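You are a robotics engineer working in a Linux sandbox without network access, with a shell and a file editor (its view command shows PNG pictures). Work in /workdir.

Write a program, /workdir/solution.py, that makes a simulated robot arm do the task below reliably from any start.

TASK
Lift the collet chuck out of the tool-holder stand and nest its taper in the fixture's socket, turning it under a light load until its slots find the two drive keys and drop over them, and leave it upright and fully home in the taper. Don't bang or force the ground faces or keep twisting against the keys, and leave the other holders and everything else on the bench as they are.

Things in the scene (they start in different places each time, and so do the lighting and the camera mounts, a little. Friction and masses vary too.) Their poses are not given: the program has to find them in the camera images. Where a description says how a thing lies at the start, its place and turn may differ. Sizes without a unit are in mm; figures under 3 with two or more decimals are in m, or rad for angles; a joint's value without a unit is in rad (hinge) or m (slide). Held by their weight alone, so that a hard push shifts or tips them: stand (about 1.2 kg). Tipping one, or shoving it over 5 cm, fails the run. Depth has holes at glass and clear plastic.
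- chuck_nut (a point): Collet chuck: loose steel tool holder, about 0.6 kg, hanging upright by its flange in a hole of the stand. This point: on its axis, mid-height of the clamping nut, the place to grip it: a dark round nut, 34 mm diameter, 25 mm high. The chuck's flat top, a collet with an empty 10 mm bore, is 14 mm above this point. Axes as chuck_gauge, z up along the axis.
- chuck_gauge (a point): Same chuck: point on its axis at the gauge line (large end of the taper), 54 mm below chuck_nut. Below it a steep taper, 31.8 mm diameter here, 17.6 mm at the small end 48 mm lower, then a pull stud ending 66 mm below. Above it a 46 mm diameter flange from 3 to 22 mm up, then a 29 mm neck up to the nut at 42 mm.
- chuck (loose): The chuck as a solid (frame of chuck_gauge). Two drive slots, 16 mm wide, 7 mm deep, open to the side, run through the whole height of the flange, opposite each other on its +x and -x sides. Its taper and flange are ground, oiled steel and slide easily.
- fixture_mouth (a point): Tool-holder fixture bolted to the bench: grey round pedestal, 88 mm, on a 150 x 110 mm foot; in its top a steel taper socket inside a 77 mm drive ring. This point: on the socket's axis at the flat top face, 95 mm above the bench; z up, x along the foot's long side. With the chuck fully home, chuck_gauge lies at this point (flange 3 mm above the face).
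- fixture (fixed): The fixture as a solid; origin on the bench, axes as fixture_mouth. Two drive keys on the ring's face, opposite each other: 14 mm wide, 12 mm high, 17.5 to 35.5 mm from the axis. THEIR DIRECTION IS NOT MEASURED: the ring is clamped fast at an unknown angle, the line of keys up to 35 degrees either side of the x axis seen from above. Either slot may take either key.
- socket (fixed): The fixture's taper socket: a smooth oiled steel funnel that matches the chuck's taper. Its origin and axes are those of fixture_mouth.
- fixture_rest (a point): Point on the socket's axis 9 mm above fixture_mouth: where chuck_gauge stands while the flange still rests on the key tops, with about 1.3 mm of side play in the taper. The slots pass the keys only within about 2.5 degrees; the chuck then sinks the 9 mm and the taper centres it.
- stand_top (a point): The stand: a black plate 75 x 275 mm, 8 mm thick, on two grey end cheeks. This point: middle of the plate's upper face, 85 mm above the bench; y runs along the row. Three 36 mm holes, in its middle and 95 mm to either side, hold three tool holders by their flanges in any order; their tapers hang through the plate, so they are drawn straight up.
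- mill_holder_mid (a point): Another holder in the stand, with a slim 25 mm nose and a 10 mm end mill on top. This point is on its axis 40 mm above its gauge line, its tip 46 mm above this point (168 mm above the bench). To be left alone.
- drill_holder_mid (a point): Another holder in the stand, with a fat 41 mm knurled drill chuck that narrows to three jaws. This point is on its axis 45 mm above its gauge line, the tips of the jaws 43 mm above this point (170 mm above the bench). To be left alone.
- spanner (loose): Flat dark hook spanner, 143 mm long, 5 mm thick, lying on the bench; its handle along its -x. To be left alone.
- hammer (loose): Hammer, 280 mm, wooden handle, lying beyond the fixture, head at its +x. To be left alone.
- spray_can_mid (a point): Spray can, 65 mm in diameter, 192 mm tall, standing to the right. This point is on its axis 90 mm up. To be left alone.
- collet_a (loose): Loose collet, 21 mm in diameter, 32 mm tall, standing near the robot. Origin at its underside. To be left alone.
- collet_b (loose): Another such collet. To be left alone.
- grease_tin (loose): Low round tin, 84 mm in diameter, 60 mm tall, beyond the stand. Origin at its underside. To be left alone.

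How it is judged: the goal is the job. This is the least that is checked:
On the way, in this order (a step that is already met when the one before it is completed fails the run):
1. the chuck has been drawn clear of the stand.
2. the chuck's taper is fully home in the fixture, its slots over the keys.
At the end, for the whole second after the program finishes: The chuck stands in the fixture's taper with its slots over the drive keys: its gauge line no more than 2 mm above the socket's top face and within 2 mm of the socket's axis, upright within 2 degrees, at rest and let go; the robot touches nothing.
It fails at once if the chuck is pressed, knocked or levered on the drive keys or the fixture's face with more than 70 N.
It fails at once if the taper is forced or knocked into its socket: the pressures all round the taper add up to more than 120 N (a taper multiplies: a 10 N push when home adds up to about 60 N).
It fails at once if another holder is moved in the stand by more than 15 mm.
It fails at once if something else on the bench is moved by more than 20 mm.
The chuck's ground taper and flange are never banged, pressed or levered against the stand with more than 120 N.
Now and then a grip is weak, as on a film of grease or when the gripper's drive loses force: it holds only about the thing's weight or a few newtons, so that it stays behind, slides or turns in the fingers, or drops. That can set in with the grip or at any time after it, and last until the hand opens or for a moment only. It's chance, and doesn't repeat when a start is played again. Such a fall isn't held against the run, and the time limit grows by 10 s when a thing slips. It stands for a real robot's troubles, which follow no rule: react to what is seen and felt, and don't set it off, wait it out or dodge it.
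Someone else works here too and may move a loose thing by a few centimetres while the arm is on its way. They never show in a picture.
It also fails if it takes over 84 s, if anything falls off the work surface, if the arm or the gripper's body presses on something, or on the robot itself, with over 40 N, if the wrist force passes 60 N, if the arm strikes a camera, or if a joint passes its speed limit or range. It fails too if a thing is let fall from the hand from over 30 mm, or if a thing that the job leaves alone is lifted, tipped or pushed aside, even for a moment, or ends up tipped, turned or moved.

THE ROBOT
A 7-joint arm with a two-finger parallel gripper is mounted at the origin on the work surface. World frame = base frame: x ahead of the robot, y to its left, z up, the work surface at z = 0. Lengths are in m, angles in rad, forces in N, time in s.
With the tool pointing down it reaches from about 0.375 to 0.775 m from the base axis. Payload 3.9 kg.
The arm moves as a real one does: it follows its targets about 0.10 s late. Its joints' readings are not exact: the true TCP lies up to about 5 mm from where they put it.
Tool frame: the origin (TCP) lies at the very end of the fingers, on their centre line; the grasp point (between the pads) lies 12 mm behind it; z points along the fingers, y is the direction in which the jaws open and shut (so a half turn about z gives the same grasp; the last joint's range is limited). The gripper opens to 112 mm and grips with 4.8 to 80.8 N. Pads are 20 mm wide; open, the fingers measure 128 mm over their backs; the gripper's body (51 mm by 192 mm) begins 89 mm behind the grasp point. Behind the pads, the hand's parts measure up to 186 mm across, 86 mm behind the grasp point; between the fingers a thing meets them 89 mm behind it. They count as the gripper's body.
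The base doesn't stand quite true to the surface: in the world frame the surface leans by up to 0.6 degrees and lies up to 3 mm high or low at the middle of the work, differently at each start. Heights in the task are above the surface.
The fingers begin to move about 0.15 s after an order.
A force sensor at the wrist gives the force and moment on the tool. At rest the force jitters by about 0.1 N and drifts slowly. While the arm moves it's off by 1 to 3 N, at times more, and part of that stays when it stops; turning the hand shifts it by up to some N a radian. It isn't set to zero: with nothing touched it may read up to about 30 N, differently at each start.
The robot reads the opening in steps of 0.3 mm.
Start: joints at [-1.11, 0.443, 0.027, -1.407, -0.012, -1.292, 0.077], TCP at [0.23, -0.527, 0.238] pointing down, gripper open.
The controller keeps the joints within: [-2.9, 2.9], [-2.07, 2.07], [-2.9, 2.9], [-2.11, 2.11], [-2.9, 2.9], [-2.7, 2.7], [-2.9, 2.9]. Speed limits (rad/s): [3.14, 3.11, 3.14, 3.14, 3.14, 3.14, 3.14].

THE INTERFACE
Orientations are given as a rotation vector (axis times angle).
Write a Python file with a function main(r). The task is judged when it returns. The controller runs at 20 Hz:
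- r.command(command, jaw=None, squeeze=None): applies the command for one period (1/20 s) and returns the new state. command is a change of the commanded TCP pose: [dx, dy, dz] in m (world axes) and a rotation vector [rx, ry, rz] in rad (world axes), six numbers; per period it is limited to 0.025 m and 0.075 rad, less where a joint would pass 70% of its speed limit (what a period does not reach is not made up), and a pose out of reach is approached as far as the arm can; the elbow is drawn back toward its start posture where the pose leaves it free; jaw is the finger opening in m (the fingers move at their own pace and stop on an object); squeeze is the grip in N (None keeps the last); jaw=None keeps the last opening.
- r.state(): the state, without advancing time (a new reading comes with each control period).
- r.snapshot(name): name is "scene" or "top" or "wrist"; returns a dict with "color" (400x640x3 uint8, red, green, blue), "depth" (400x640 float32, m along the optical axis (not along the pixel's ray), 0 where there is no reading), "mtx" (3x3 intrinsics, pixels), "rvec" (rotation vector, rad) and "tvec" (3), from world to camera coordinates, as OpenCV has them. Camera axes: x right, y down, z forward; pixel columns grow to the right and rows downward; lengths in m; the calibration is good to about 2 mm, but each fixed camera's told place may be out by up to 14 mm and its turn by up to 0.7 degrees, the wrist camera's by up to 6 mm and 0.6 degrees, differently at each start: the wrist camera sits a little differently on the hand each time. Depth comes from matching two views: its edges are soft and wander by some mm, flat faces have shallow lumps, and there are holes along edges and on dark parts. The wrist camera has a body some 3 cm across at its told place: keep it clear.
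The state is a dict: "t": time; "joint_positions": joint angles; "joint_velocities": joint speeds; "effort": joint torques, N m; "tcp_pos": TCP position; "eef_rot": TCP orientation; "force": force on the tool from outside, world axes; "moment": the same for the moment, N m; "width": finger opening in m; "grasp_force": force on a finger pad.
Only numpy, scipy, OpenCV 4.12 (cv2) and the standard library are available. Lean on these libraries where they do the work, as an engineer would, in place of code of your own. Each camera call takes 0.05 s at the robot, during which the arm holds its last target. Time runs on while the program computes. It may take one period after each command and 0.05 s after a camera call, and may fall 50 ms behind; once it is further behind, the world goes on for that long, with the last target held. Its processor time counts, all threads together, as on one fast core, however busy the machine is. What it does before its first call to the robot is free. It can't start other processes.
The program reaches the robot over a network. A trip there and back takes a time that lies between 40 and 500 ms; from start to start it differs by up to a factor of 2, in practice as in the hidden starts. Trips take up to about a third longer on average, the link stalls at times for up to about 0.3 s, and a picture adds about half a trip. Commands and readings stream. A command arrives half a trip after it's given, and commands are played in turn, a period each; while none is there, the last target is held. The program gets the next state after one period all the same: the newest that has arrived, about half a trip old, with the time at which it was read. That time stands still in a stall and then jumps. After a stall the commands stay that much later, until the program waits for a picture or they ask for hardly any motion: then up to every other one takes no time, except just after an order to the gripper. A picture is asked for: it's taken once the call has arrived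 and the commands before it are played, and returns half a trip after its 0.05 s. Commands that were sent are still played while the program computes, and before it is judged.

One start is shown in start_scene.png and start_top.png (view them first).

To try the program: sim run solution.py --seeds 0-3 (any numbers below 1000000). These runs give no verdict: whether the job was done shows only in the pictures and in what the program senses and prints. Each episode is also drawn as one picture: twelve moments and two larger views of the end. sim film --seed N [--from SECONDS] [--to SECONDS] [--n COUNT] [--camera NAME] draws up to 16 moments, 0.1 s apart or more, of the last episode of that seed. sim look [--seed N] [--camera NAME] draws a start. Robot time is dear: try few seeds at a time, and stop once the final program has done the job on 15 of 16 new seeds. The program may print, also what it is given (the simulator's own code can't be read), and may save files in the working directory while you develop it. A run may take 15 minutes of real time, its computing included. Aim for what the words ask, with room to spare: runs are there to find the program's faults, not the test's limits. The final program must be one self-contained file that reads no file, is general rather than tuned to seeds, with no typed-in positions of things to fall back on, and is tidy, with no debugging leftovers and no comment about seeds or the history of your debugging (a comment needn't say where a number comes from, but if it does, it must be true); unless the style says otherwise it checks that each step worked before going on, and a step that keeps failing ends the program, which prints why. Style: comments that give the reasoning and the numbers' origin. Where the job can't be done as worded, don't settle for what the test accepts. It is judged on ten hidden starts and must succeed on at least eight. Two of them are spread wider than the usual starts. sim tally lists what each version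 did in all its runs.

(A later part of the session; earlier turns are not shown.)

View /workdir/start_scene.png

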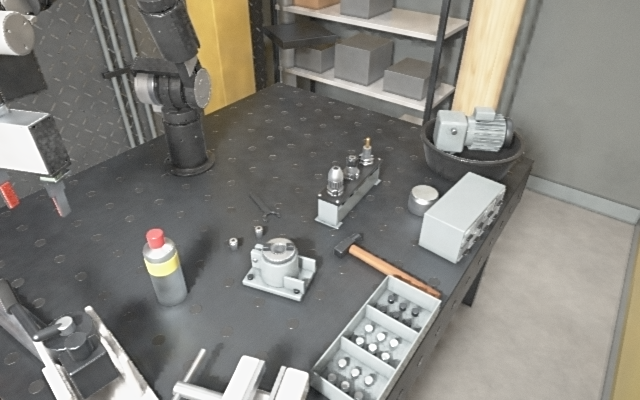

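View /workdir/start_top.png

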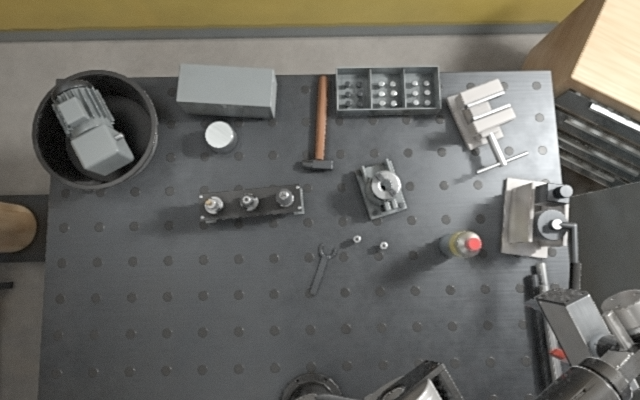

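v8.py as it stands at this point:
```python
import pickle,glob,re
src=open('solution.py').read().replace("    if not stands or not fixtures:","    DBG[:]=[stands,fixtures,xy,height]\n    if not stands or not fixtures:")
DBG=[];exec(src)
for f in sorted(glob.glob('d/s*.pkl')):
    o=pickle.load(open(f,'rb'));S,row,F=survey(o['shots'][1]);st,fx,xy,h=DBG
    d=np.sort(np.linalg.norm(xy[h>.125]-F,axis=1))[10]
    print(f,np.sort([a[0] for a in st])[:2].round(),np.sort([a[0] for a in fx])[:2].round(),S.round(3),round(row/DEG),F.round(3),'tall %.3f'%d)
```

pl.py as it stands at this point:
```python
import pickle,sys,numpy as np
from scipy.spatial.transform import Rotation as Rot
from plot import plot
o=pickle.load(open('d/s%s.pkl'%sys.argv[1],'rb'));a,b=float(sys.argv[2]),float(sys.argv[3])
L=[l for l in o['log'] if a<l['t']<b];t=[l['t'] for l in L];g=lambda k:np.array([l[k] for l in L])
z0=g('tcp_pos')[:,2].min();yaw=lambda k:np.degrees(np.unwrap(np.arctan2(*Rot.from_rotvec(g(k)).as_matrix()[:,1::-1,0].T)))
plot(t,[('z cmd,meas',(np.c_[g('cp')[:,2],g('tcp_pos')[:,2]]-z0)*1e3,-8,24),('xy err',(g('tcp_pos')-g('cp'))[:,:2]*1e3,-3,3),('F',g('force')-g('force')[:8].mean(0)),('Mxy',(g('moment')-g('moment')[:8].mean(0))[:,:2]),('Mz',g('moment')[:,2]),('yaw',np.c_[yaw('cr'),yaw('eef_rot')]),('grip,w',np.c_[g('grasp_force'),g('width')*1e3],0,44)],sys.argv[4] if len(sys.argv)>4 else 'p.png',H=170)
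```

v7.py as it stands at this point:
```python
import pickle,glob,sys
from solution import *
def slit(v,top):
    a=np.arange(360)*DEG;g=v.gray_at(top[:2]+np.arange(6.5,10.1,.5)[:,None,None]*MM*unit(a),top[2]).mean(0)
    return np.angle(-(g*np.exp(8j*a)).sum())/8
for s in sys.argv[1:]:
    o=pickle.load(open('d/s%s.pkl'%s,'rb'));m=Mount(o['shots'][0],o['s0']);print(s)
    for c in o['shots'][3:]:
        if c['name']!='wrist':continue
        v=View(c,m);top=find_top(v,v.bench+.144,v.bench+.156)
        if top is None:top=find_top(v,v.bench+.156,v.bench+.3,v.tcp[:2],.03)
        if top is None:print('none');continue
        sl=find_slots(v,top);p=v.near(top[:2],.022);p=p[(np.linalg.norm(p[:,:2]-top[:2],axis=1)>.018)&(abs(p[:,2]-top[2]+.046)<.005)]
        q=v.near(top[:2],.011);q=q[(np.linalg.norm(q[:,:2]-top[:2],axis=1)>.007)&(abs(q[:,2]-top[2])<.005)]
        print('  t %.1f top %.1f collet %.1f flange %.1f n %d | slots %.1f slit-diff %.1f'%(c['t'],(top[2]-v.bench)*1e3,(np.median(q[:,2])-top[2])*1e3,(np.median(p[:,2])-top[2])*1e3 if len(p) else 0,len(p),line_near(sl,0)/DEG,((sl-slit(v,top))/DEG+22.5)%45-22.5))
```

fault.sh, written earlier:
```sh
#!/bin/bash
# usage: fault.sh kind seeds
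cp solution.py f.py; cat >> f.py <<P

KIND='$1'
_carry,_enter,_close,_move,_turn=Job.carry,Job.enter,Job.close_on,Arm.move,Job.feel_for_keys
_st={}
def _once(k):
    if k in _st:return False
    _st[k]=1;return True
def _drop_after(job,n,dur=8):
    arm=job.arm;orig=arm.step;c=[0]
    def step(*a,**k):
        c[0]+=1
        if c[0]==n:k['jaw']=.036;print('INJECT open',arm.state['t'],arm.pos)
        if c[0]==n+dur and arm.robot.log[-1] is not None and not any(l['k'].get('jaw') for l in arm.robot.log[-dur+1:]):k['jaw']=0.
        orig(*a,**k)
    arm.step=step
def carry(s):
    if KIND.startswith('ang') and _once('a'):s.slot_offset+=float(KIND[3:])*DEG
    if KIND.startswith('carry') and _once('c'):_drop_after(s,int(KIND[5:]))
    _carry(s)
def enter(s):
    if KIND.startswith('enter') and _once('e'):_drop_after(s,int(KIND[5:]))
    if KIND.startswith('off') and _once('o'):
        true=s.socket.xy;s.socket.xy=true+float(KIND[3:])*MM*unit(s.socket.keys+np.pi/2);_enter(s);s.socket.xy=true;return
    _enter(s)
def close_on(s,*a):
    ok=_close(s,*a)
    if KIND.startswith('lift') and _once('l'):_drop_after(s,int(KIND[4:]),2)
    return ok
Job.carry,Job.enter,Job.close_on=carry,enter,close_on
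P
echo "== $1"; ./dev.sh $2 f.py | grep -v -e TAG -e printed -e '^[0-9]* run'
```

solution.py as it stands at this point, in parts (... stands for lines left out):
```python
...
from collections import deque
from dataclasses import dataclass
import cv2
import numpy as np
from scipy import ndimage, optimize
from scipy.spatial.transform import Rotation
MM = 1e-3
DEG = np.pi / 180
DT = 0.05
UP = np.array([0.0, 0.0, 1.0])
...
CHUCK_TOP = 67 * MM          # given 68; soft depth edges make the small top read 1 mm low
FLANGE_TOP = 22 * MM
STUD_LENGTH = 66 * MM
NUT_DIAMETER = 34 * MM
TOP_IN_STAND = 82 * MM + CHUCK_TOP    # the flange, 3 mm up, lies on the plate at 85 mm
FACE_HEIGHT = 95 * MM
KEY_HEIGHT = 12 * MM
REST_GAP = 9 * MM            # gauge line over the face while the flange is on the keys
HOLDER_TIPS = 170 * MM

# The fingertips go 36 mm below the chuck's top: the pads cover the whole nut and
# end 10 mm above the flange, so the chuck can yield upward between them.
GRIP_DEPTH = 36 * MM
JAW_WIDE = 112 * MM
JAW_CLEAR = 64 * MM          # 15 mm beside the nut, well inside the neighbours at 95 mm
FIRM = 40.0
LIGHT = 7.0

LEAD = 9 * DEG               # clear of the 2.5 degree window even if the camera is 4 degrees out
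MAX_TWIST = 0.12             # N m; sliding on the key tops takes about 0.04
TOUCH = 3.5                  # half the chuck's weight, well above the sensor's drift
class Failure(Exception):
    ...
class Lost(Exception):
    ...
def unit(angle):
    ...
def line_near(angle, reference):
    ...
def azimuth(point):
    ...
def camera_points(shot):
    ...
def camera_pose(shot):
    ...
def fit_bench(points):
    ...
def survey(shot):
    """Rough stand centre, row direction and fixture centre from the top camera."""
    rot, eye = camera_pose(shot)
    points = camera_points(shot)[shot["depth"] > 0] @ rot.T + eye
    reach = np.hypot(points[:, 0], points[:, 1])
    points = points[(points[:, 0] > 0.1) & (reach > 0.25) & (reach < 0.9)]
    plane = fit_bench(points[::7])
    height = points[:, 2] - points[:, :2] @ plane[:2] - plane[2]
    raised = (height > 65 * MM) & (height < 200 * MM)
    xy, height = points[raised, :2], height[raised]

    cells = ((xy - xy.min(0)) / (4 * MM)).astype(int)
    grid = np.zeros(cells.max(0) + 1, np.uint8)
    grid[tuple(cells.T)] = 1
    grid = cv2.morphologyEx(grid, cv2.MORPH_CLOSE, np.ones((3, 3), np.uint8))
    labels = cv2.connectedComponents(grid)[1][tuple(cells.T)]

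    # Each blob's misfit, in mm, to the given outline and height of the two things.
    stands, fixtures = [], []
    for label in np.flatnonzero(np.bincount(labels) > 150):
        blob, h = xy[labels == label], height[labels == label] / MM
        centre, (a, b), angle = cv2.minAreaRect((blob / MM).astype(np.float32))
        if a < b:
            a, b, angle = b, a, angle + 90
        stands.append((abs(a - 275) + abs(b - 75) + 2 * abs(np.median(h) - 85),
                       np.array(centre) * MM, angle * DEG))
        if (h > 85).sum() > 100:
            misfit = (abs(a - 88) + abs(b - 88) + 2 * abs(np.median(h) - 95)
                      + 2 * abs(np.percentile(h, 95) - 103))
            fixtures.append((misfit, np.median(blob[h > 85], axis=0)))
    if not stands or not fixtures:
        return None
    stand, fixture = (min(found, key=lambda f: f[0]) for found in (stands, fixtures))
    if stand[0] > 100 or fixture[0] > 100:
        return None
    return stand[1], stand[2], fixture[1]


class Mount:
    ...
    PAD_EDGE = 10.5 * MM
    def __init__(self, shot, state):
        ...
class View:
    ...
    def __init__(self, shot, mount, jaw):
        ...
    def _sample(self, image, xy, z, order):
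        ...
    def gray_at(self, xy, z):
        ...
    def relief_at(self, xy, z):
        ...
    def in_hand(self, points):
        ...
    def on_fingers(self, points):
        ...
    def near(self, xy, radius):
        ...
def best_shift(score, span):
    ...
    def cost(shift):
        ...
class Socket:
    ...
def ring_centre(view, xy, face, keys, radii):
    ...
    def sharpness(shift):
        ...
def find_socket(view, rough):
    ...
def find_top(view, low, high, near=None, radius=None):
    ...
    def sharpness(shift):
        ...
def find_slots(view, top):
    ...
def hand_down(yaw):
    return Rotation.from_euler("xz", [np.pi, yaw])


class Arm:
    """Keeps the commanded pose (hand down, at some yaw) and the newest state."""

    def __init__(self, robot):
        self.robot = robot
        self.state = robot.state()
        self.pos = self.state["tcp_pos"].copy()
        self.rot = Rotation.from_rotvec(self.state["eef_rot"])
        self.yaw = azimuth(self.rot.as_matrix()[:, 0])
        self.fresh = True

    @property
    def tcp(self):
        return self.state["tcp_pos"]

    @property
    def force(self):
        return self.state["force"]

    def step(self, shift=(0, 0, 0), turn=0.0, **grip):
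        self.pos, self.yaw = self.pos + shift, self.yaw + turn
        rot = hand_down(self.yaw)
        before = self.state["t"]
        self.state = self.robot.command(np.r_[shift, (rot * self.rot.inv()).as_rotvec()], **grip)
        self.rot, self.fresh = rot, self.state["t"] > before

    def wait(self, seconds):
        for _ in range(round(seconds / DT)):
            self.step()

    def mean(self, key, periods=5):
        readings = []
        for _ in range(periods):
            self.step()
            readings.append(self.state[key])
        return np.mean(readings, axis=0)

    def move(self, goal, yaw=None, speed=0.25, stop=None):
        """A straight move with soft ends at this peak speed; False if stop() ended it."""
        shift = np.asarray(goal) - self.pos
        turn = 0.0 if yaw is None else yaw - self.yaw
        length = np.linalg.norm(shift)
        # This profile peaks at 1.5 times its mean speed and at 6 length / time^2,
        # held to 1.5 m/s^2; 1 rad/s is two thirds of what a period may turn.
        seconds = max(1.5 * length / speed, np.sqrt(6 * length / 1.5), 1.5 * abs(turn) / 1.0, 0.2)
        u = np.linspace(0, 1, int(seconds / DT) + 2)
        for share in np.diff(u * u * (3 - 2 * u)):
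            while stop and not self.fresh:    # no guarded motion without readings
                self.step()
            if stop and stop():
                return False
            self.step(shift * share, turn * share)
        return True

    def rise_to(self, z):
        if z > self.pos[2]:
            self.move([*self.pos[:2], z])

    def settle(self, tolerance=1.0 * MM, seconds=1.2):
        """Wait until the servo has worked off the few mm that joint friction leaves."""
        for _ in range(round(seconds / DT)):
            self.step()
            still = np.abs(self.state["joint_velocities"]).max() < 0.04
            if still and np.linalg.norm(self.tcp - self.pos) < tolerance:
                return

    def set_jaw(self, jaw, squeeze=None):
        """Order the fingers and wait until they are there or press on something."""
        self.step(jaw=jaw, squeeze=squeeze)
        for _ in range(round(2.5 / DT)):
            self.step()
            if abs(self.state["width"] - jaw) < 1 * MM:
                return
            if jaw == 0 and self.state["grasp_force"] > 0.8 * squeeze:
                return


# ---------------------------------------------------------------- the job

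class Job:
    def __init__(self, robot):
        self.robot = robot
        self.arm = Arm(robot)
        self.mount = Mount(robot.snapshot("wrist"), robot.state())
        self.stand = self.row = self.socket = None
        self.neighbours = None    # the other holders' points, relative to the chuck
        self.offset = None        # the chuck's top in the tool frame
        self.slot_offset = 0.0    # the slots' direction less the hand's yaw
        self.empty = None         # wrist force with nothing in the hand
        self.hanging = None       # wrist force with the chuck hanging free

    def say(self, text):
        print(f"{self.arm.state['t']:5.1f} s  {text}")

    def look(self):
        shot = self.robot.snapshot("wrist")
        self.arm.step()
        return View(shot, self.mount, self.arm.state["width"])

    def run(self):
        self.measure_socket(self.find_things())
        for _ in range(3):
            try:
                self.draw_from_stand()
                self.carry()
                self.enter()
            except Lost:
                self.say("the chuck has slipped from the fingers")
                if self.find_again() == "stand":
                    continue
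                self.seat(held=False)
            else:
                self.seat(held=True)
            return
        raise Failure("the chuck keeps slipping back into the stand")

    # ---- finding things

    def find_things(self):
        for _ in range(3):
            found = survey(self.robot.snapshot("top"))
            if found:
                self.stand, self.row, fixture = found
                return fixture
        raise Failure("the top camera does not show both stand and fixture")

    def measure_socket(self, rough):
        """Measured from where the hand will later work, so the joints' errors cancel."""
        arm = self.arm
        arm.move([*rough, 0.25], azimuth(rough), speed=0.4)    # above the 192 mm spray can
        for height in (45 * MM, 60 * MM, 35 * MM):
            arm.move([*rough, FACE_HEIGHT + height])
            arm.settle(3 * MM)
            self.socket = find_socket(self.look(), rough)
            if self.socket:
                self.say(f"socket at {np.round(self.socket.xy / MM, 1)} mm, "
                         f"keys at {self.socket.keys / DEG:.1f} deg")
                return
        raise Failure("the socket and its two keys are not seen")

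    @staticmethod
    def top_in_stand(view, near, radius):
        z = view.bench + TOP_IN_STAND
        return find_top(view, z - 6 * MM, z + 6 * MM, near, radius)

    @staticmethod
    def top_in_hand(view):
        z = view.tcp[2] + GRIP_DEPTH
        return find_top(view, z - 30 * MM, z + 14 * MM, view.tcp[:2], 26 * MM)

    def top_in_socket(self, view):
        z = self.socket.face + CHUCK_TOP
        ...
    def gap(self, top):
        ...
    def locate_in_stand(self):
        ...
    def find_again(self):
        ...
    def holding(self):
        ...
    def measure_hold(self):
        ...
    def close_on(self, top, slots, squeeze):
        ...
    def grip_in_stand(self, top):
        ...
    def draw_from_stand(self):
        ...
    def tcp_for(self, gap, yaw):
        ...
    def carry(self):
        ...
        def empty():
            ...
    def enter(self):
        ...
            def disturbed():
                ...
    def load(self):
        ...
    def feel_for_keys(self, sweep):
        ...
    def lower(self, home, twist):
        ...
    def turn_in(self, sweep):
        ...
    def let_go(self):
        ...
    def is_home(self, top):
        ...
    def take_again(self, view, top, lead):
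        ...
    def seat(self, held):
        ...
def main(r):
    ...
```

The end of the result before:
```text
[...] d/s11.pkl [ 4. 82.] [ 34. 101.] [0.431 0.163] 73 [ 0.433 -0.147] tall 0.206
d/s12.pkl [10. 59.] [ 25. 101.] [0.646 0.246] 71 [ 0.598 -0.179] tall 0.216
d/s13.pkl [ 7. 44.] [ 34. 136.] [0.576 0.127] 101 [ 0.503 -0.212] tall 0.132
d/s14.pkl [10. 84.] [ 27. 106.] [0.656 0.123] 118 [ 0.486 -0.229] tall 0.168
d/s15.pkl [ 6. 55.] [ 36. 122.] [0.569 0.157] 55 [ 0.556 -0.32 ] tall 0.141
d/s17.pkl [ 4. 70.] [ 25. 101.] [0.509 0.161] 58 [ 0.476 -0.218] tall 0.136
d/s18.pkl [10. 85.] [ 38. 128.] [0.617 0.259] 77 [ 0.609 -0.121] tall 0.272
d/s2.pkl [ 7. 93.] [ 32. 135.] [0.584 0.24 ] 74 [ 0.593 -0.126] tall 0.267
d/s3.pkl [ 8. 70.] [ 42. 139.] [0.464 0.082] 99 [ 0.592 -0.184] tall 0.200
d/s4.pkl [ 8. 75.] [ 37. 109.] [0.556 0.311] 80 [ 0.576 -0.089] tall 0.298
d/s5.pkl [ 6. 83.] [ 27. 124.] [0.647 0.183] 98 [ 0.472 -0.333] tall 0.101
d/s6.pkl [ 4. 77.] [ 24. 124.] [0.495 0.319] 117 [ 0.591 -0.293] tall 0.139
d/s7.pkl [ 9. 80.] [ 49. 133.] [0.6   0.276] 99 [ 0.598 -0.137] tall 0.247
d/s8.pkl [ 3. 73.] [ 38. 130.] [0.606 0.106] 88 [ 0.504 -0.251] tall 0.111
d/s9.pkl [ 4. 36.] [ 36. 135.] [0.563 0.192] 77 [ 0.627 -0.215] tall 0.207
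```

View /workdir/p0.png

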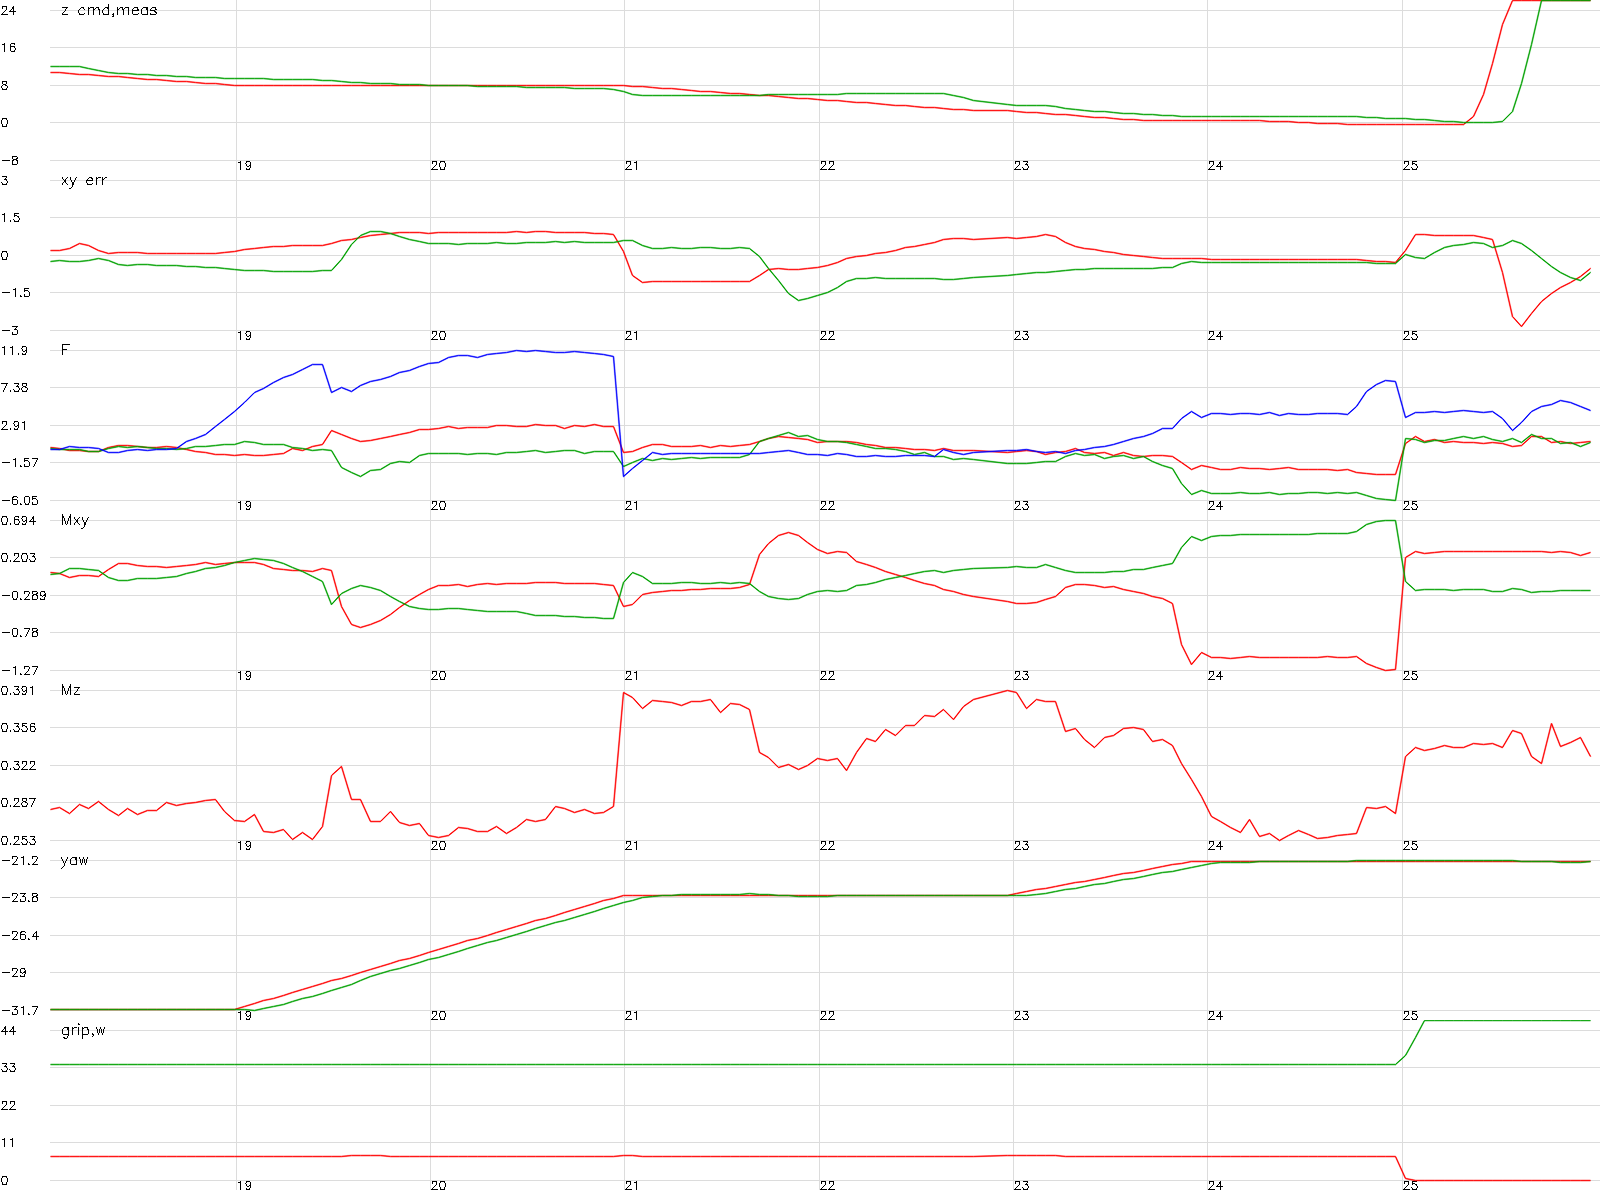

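```bash
cd /workdir; python3 - <<'E'
s=open('solution.py').read()
def rep(a,b):
    global s
    assert s.count(a)==1,a
    s=s.replace(a,b)
def between(a,b,new):
    global s
    i=s.index(a);j=s.index(b,i);s=s[:i]+new+s[j:]
rep("(height > 65 * MM)","(height > 72 * MM)")
rep("""        stands.append((abs(a - 275) + abs(b - 75) + 2 * abs(np.median(h) - 85),
                       np.array(centre) * MM, angle * DEG))
""","""        misfit = (abs(a - 275) + abs(b - 75) + 2 * abs(np.median(h) - 85)
                  + abs(np.percentile(h, 95) - 150))    # the holders tell it from a box
        stands.append((misfit, np.array(centre) * MM, angle * DEG))
""")
rep("JAW_WIDE = 112 * MM\n","JAW_LOOK = 84 * MM           # shows the 77 mm ring, yet stays within the fixture's foot\n")
between("    def measure_socket","    @staticmethod",'''    def measure_socket(self, rough):
        """First from above the 192 mm spray can, which may stand close by; then from
        where the hand will later work, so that the joints' errors cancel."""
        arm = self.arm
        xy, yaw = rough, azimuth(rough)
        arm.move([*xy, 0.24], yaw, speed=0.4)
        for height in (0.215, FACE_HEIGHT + 45 * MM):
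            arm.move([*xy, height], yaw)
            for _ in range(3):
                arm.settle(2 * MM)
                self.socket = find_socket(self.look(), xy)
                if self.socket:
                    break
            else:
                raise Failure("the socket and its two keys are not seen")
            xy, yaw = self.socket.xy, self.socket.keys
            arm.step(jaw=JAW_LOOK)
            arm.move([*xy, height], yaw if height > 0.2 else None)
        self.say(f"socket at {np.round(xy / MM, 1)} mm, keys at {yaw / DEG:.1f} deg")

''')
between("        xy, yaw = rough, azimuth(rough)","    @staticmethod",'''        arm.move([*rough, 0.24], azimuth(rough), speed=0.4)
        arm.move([*rough, 0.215])
        first = self.see_socket(rough)
        arm.step(jaw=JAW_LOOK)
        arm.move([*first.xy, 0.215], first.keys)
        arm.move([*first.xy, first.face + 45 * MM])
        self.socket = self.see_socket(first.xy)
        self.say(f"socket at {np.round(self.socket.xy / MM, 1)} mm, "
                 f"keys at {self.socket.keys / DEG:.1f} deg")

    def see_socket(self, rough):
        for _ in range(3):
            self.arm.settle(2 * MM)
            socket = find_socket(self.look(), rough)
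            if socket:
                return socket
        raise Failure("the socket and its two keys are not seen")

''')
open('solution.py','w').write(s)
E
python3 v8.py; ./fault.sh enter30 16; ./fault.sh ang-20 19;  ./fault.sh enter45 20
```

```text
d/s10.pkl [ 12. 111.] [ 26. 123.] [0.542 0.309] 107 [ 0.462 -0.077] tall 0.304
d/s11.pkl [  9. 120.] [ 17. 105.] [0.431 0.162] 73 [ 0.433 -0.147] tall 0.206
d/s12.pkl [  6. 106.] [ 19. 121.] [0.645 0.245] 71 [ 0.598 -0.179] tall 0.216
d/s13.pkl [11. 92.] [ 19. 140.] [0.575 0.127] 101 [ 0.503 -0.212] tall 0.132
d/s14.pkl [  9. 115.] [ 24. 112.] [0.655 0.122] 118 [ 0.486 -0.229] tall 0.168
d/s15.pkl [ 11. 104.] [ 23. 132.] [0.568 0.156] 54 [ 0.556 -0.32 ] tall 0.141
d/s17.pkl [  7. 105.] [ 19. 108.] [0.508 0.16 ] 58 [ 0.476 -0.218] tall 0.136
d/s18.pkl [  7. 123.] [ 34. 133.] [0.616 0.257] 76 [ 0.609 -0.121] tall 0.272
d/s2.pkl [ 11. 130.] [ 21. 141.] [0.584 0.239] 74 [ 0.593 -0.126] tall 0.267
d/s3.pkl [ 12. 108.] [ 24. 141.] [0.464 0.081] 99 [ 0.592 -0.184] tall 0.200
d/s4.pkl [ 10. 112.] [ 39. 117.] [0.556 0.311] 80 [ 0.576 -0.089] tall 0.298
d/s5.pkl [  5. 109.] [ 19. 132.] [0.646 0.182] 97 [ 0.472 -0.333] tall 0.101
d/s6.pkl [  8. 115.] [ 22. 128.] [0.495 0.317] 118 [ 0.591 -0.293] tall 0.139
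d/s7.pkl [ 13. 115.] [ 42. 139.] [0.599 0.275] 99 [ 0.598 -0.137] tall 0.247
d/s8.pkl [  7. 112.] [ 33. 131.] [0.605 0.106] 87 [ 0.504 -0.251] tall 0.111
d/s9.pkl [11. 84.] [ 31. 141.] [0.562 0.191] 77 [ 0.627 -0.215] tall 0.207
== enter30
seed 16: ran (64.82 s)
  peaks (forces smoothed over 0.04 s; joint_speed as a share of its limit): {'wrist_N': 11.8, 'joint_speed': 0.45}
      6.2 s  socket at [ 514.4 -259.6] mm, keys at 8.0 deg
     15.9 s  the chuck slid in the fingers: setting it back to grip anew
     22.5 s  chuck lifted, weight 7.6 N
    INJECT open 27.2667 [ 0.51458279 -0.25890161  0.20534866]
     27.6 s  the load changed on the way in: backing off to look
     28.4 s  the chuck has slipped from the fingers
     30.7 s  gauge line +8.9 mm above the face, top 3.8 mm off the axis
     30.7 s  not home: taking the chuck again
     45.0 s  gauge line +8.9 mm above the face, top 3.6 mm off the axis
     45.0 s  not home: taking the chuck again
     60.8 s  the slots dropped over the keys after -16.8 deg
     63.4 s  gauge line -1.0 mm above the face, top 0.5 mm off the axis
    Done: the chuck is home and let go.
== ang-20
seed 19: ran (43.18 s, 0.05 s of it while the program computed)
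  peaks (forces smoothed over 0.04 s; joint_speed as a share of its limit): {'wrist_N': 10.49, 'joint_speed': 0.43}
      5.8 s  socket at [ 489.1 -126.6] mm, keys at 1.8 deg
     13.9 s  chuck lifted, weight 5.2 N
     28.4 s  gauge line +9.3 mm above the face, top 0.5 mm off the axis
     28.4 s  not home: taking the chuck again
     39.2 s  the slots dropped over the keys after 3.6 deg
     41.8 s  gauge line -0.7 mm above the face, top 1.1 mm off the axis
    Done: the chuck is home and let go.
== enter45
seed 20: ran (35.23 s)
  peaks (forces smoothed over 0.04 s; joint_speed as a share of its limit): {'wrist_N': 9.16, 'joint_speed': 0.37}
      7.0 s  socket at [ 570.  -277.6] mm, keys at 29.0 deg
     17.8 s  chuck lifted, weight 6.3 N
    INJECT open 24.4083 [ 0.56901714 -0.27737921  0.16484662]
     24.7 s  the load changed on the way in: backing off to look
     31.0 s  the slots dropped over the keys after 7.8 deg
     33.9 s  gauge line -0.8 mm above the face, top 0.4 mm off the axis
    Done: the chuck is home and let go.
```

```bash
cd /workdir; python3 pl.py 16 30.8 63 p0.png; python3 pl.py 16 12.5 30 p1.png; sed -i 's/View(c,m)/View(c,m,min(o["log"],key=lambda l:abs(l["t"]-c["t"]))["width"])/' v7.py; python3 v7.py 16 19; cat > im.py <<'E'
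import pickle,sys,cv2,numpy as np
o=pickle.load(open('d/s%s.pkl'%sys.argv[1],'rb'));I=[]
for c in o['shots']:
    if c['name']=='wrist' and float(sys.argv[2])<c['t']<float(sys.argv[3]):
        a=cv2.resize(c['color'][150:310,250:410,::-1],None,fx=2.4,fy=2.4,interpolation=cv2.INTER_CUBIC);cv2.putText(a,'%.1f'%c['t'],(5,20),0,.7,(0,255,255),2);I.append(a)
I+=[I[0]*0]*(-len(I)%5);cv2.imwrite('v.png',np.vstack([np.hstack(I[i:i+5]) for i in range(0,len(I),5)]))
E
python3 im.py 16 28 64
```

View /workdir/p0.png

View /workdir/p1.png

View /workdir/v.png

```text
16
  t 6.2 top 281.2 collet nan flange 0.0 n 0 | slots -59.8 slit-diff -12.3
  t 8.7 top 149.0 collet 0.4 flange -45.3 n 117 | slots 15.8 slit-diff -0.6
  t 9.7 top 148.9 collet 0.3 flange -45.3 n 211 | slots 16.2 slit-diff 1.5
  t 12.3 top 149.1 collet 0.4 flange -45.3 n 246 | slots 16.5 slit-diff 0.7
  t 14.1 top 149.0 collet 0.4 flange -45.3 n 365 | slots 16.5 slit-diff 0.5
  t 15.8 top 149.0 collet 0.4 flange -45.1 n 291 | slots 17.0 slit-diff 1.4
  t 18.1 top 149.0 collet 0.4 flange -45.6 n 190 | slots 16.5 slit-diff 0.9
  t 18.9 top 148.9 collet 0.5 flange -45.3 n 250 | slots 16.8 slit-diff 1.0
  t 20.8 top 149.0 collet 0.5 flange -45.2 n 364 | slots 16.3 slit-diff 0.5
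  t 22.5 top 173.7 collet 0.6 flange -45.1 n 258 | slots 16.5 slit-diff 0.7
  t 25.8 top 147.4 collet -1.2 flange -45.9 n 73 | slots 8.0 slit-diff -16.7
none
  t 30.3 top 170.6 collet 0.3 flange -45.3 n 180 | slots 3.7 slit-diff 5.5
  t 30.6 top 170.6 collet 0.3 flange -45.2 n 181 | slots 4.0 slit-diff 5.9
  t 33.1 top 170.6 collet 0.5 flange -45.5 n 323 | slots 3.5 slit-diff 4.9
  t 34.6 top 187.3 collet 0.5 flange -45.4 n 222 | slots 15.0 slit-diff 16.3
  t 36.2 top 191.9 collet 0.4 flange -45.3 n 221 | slots -1.5 slit-diff 4.7
  t 43.5 top 170.6 collet 0.4 flange -45.3 n 267 | slots 0.2 slit-diff 1.1
  t 45.0 top 170.7 collet 0.3 flange -45.7 n 215 | slots -6.3 slit-diff -5.2
  t 48.4 top 170.6 collet 0.4 flange -44.9 n 347 | slots -7.0 slit-diff -5.6
  t 49.9 top 188.9 collet 0.5 flange -45.2 n 252 | slots -5.0 slit-diff -3.9
  t 52.1 top 191.6 collet 0.5 flange -45.0 n 250 | slots 19.2 slit-diff -7.8
  t 60.8 top 166.8 collet 0.5 flange -45.5 n 271 | slots 13.3 slit-diff 1.6
  t 63.4 top 160.7 collet 0.5 flange -45.1 n 224 | slots 10.7 slit-diff 1.5
19
none
  t 7.8 top 150.0 collet 0.3 flange -45.7 n 182 | slots -55.2 slit-diff -0.8
  t 8.7 top 149.8 collet 0.4 flange -45.6 n 208 | slots -53.5 slit-diff 2.5
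  t 10.6 top 149.7 collet 0.4 flange -45.5 n 245 | slots -53.7 slit-diff 1.0
  t 12.3 top 149.7 collet 0.5 flange -45.2 n 373 | slots -53.0 slit-diff 1.4
  t 13.8 top 175.4 collet 0.4 flange -45.3 n 229 | slots -53.5 slit-diff 0.9
  t 17.5 top 277.6 collet 0.5 flange -45.4 n 232 | slots 11.0 slit-diff -0.9
  t 26.9 top 171.7 collet 0.4 flange -45.4 n 224 | slots 24.3 slit-diff -2.4
  t 28.3 top 171.8 collet 0.4 flange -45.5 n 223 | slots 26.0 slit-diff -1.1
  t 30.9 top 171.8 collet 0.5 flange -45.3 n 368 | slots 25.8 slit-diff -1.9
  t 32.4 top 189.1 collet 0.4 flange -45.1 n 236 | slots 27.0 slit-diff -0.7
  t 34.2 top 145.4 collet 0.7 flange -45.4 n 61 | slots 15.8 slit-diff 3.8
  t 39.1 top 167.1 collet 0.4 flange -45.4 n 252 | slots -2.2 slit-diff -1.2
  t 41.8 top 161.8 collet 0.4 flange -45.4 n 222 | slots 0.0 slit-diff 0.8
numpy/_core/fromnumeric.py:3860: RuntimeWarning: Mean of empty slice.
  return _methods._mean(a, axis=axis, dtype=dtype,
numpy/_core/_methods.py:144: RuntimeWarning: invalid value encountered in scalar divide
  ret = ret.dtype.type(ret / rcount)
```

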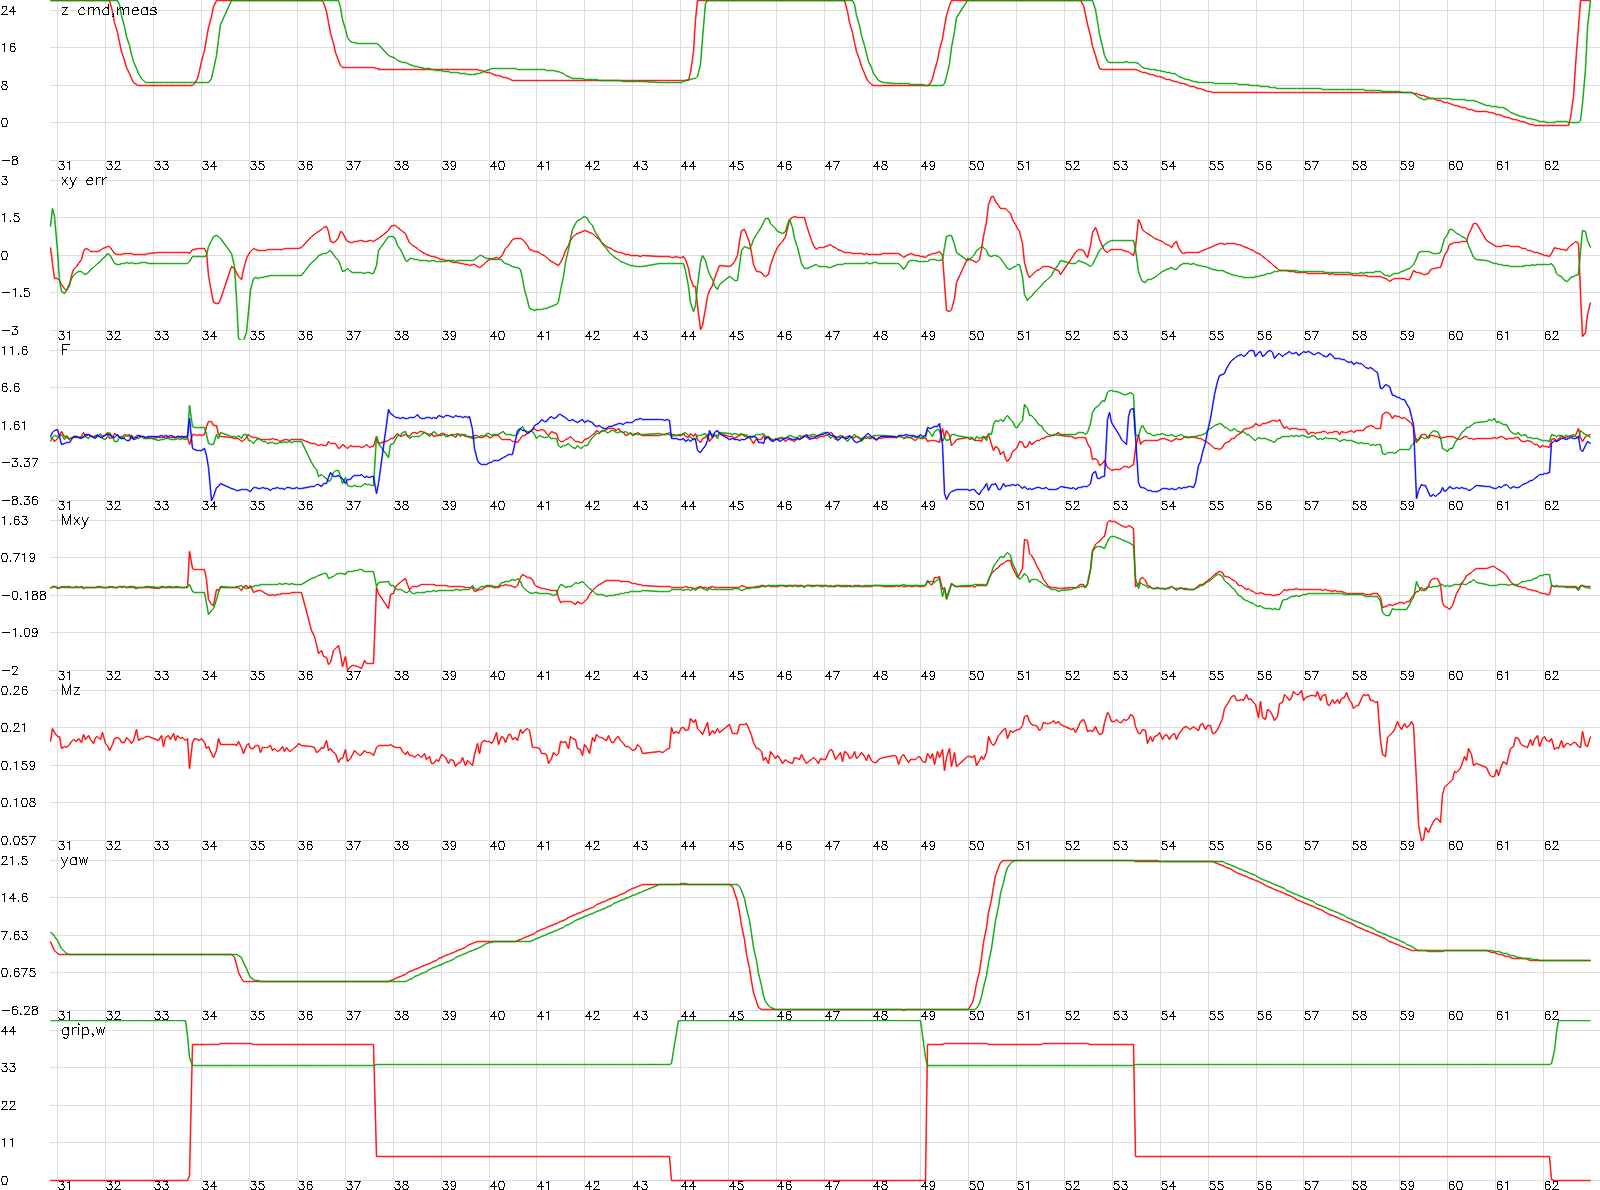

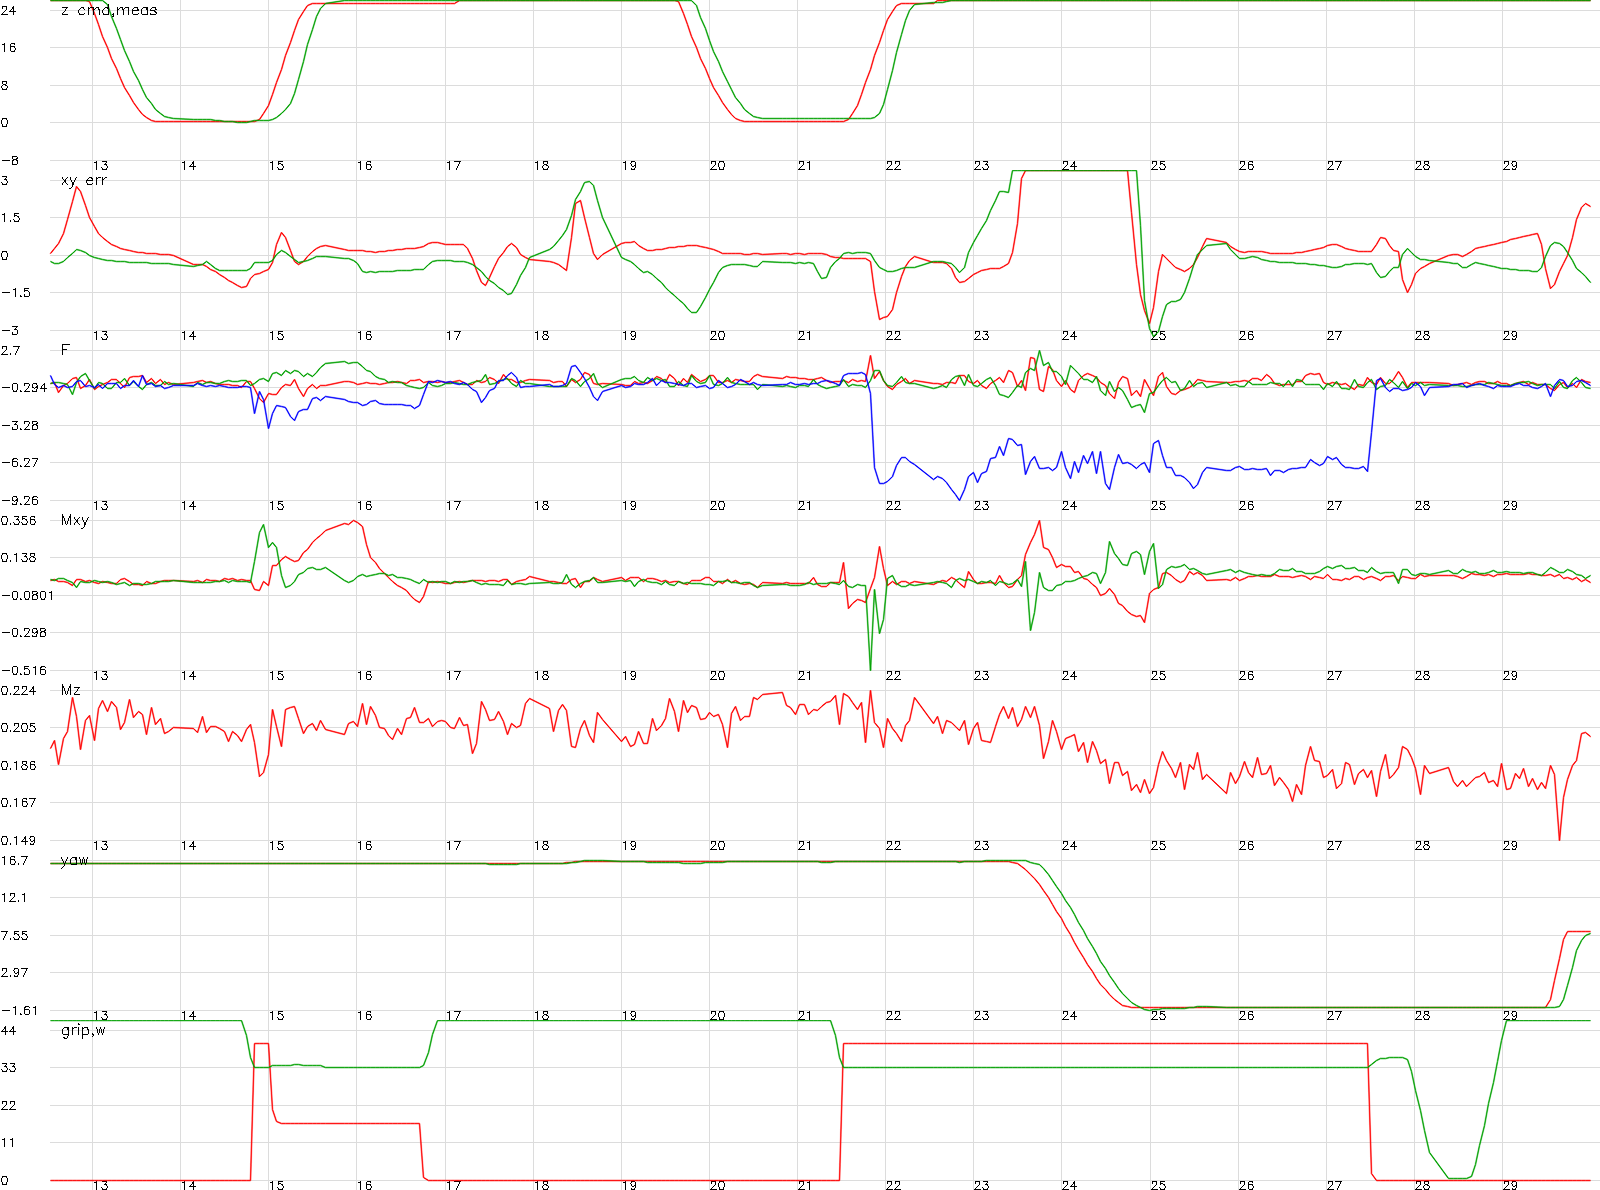

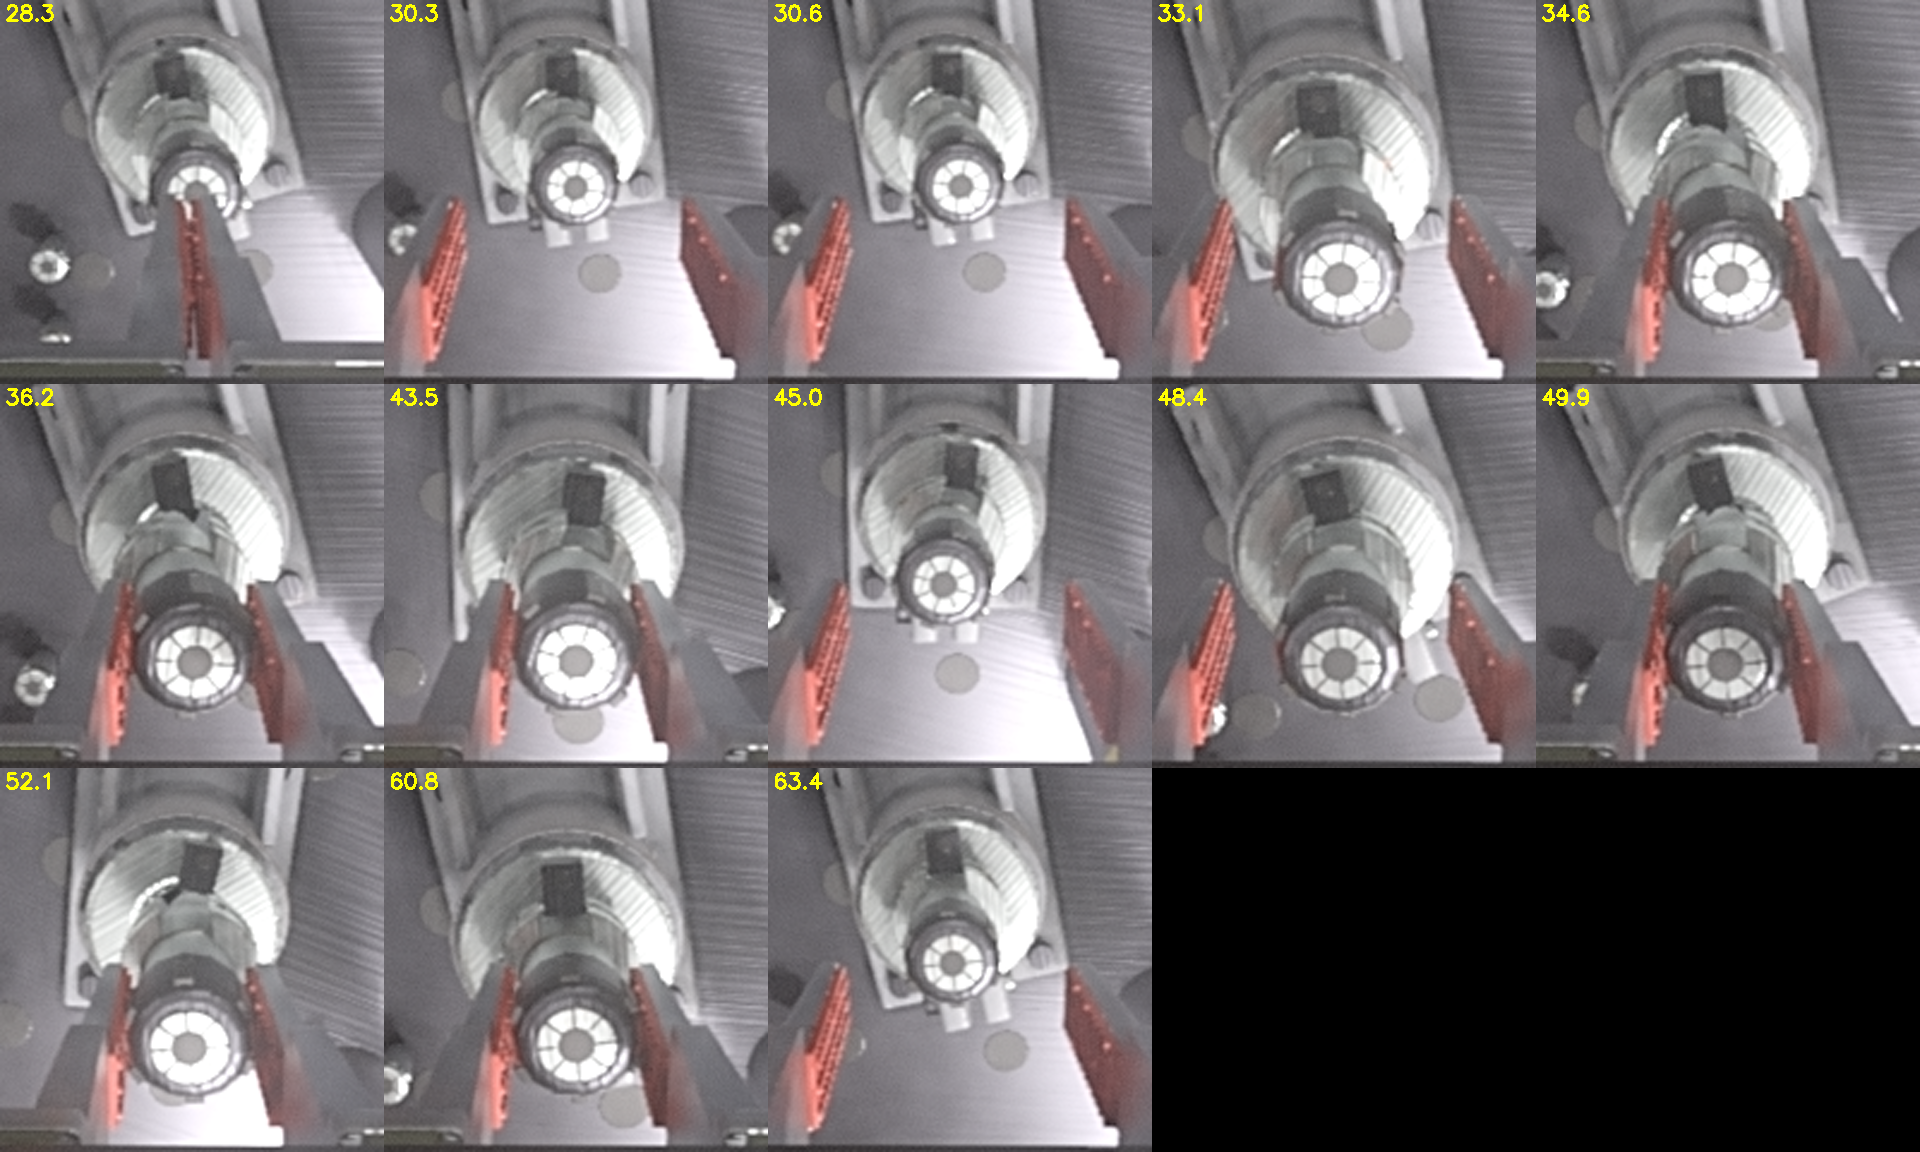

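```bash
cd /workdir; cat > kin.py <<'E'
import pickle,glob,numpy as np
from scipy.spatial.transform import Rotation as R
Q=[];P=[];E=[]
for f in glob.glob('d/s*.pkl')+glob.glob('d/c1*'):
    for l in pickle.load(open(f,'rb'))['log'][::10]:Q.append(l['joint_positions']);P.append(l['tcp_pos']);E.append(l['eef_rot'])
Q=np.array(Q);P=np.array(P);E=R.from_rotvec(E);print(Q.min(0),Q.max(0))
rot=lambda a,q:R.from_euler(a,q[:,None])
import itertools
best=None
for sg in itertools.product((1,-1),repeat=5):
    s=(1,1)+sg;Rs=[];c=R.identity(len(Q))
    for a,k,q in zip('zyzyzyz',s,Q.T):c=c*rot(a,k*q);Rs.append(c)
    d=(c.inv()*E);e=(d*d[0].inv()).magnitude().max()
    if best is None or e<best[0]:best=e,s,Rs
print(best[:2]);Rs=best[2]
A=np.concatenate([np.tile(np.eye(3),(len(Q),1,1))[:,:,2:]]+[Rs[i].as_matrix()[:,:,[0,2]] for i in(2,4,6)],2).reshape(-1,7)
x=np.linalg.lstsq(A,P.ravel(),rcond=None);print(x[0].round(4),np.abs(A@x[0]-P.ravel()).max())
h,_,a,_,b,_,t=x[0]
for z in(.12,.16,.21,.25,.31,.33):print(z,np.sqrt((a+b)**2-(z+t-h)**2).round(3),np.sqrt(a*a+b*b+2*a*b*np.cos(2.11)-(z+t-h)**2).round(3))
E
python3 kin.py
```

```text
[-1.11246925  0.08055967 -0.30837767 -1.96564914 -0.23092558 -1.5716531
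 -1.75487879] [ 0.7449489   0.89470631  0.3964903  -0.72345892  0.16678391 -0.86863091
  2.42800343]
(np.float64(1.548121763312423e-15), (1, 1, 1, -1, 1, -1, 1))
[ 0.738  -0.0213  0.5263  0.0105  0.3753 -0.0095  0.8727] 0.05318371491455559
0.12 0.865 0.388
0.16 0.852 0.358
0.21 0.833 0.31
0.25 0.815 0.259
0.31 0.784 0.132
0.33 0.773 nan
/workdir/kin.py:19: RuntimeWarning: invalid value encountered in sqrt
  for z in(.12,.16,.21,.25,.31,.33):print(z,np.sqrt((a+b)**2-(z+t-h)**2).round(3),np.sqrt(a*a+b*b+2*a*b*np.cos(2.11)-(z+t-h)**2).round(3))
```

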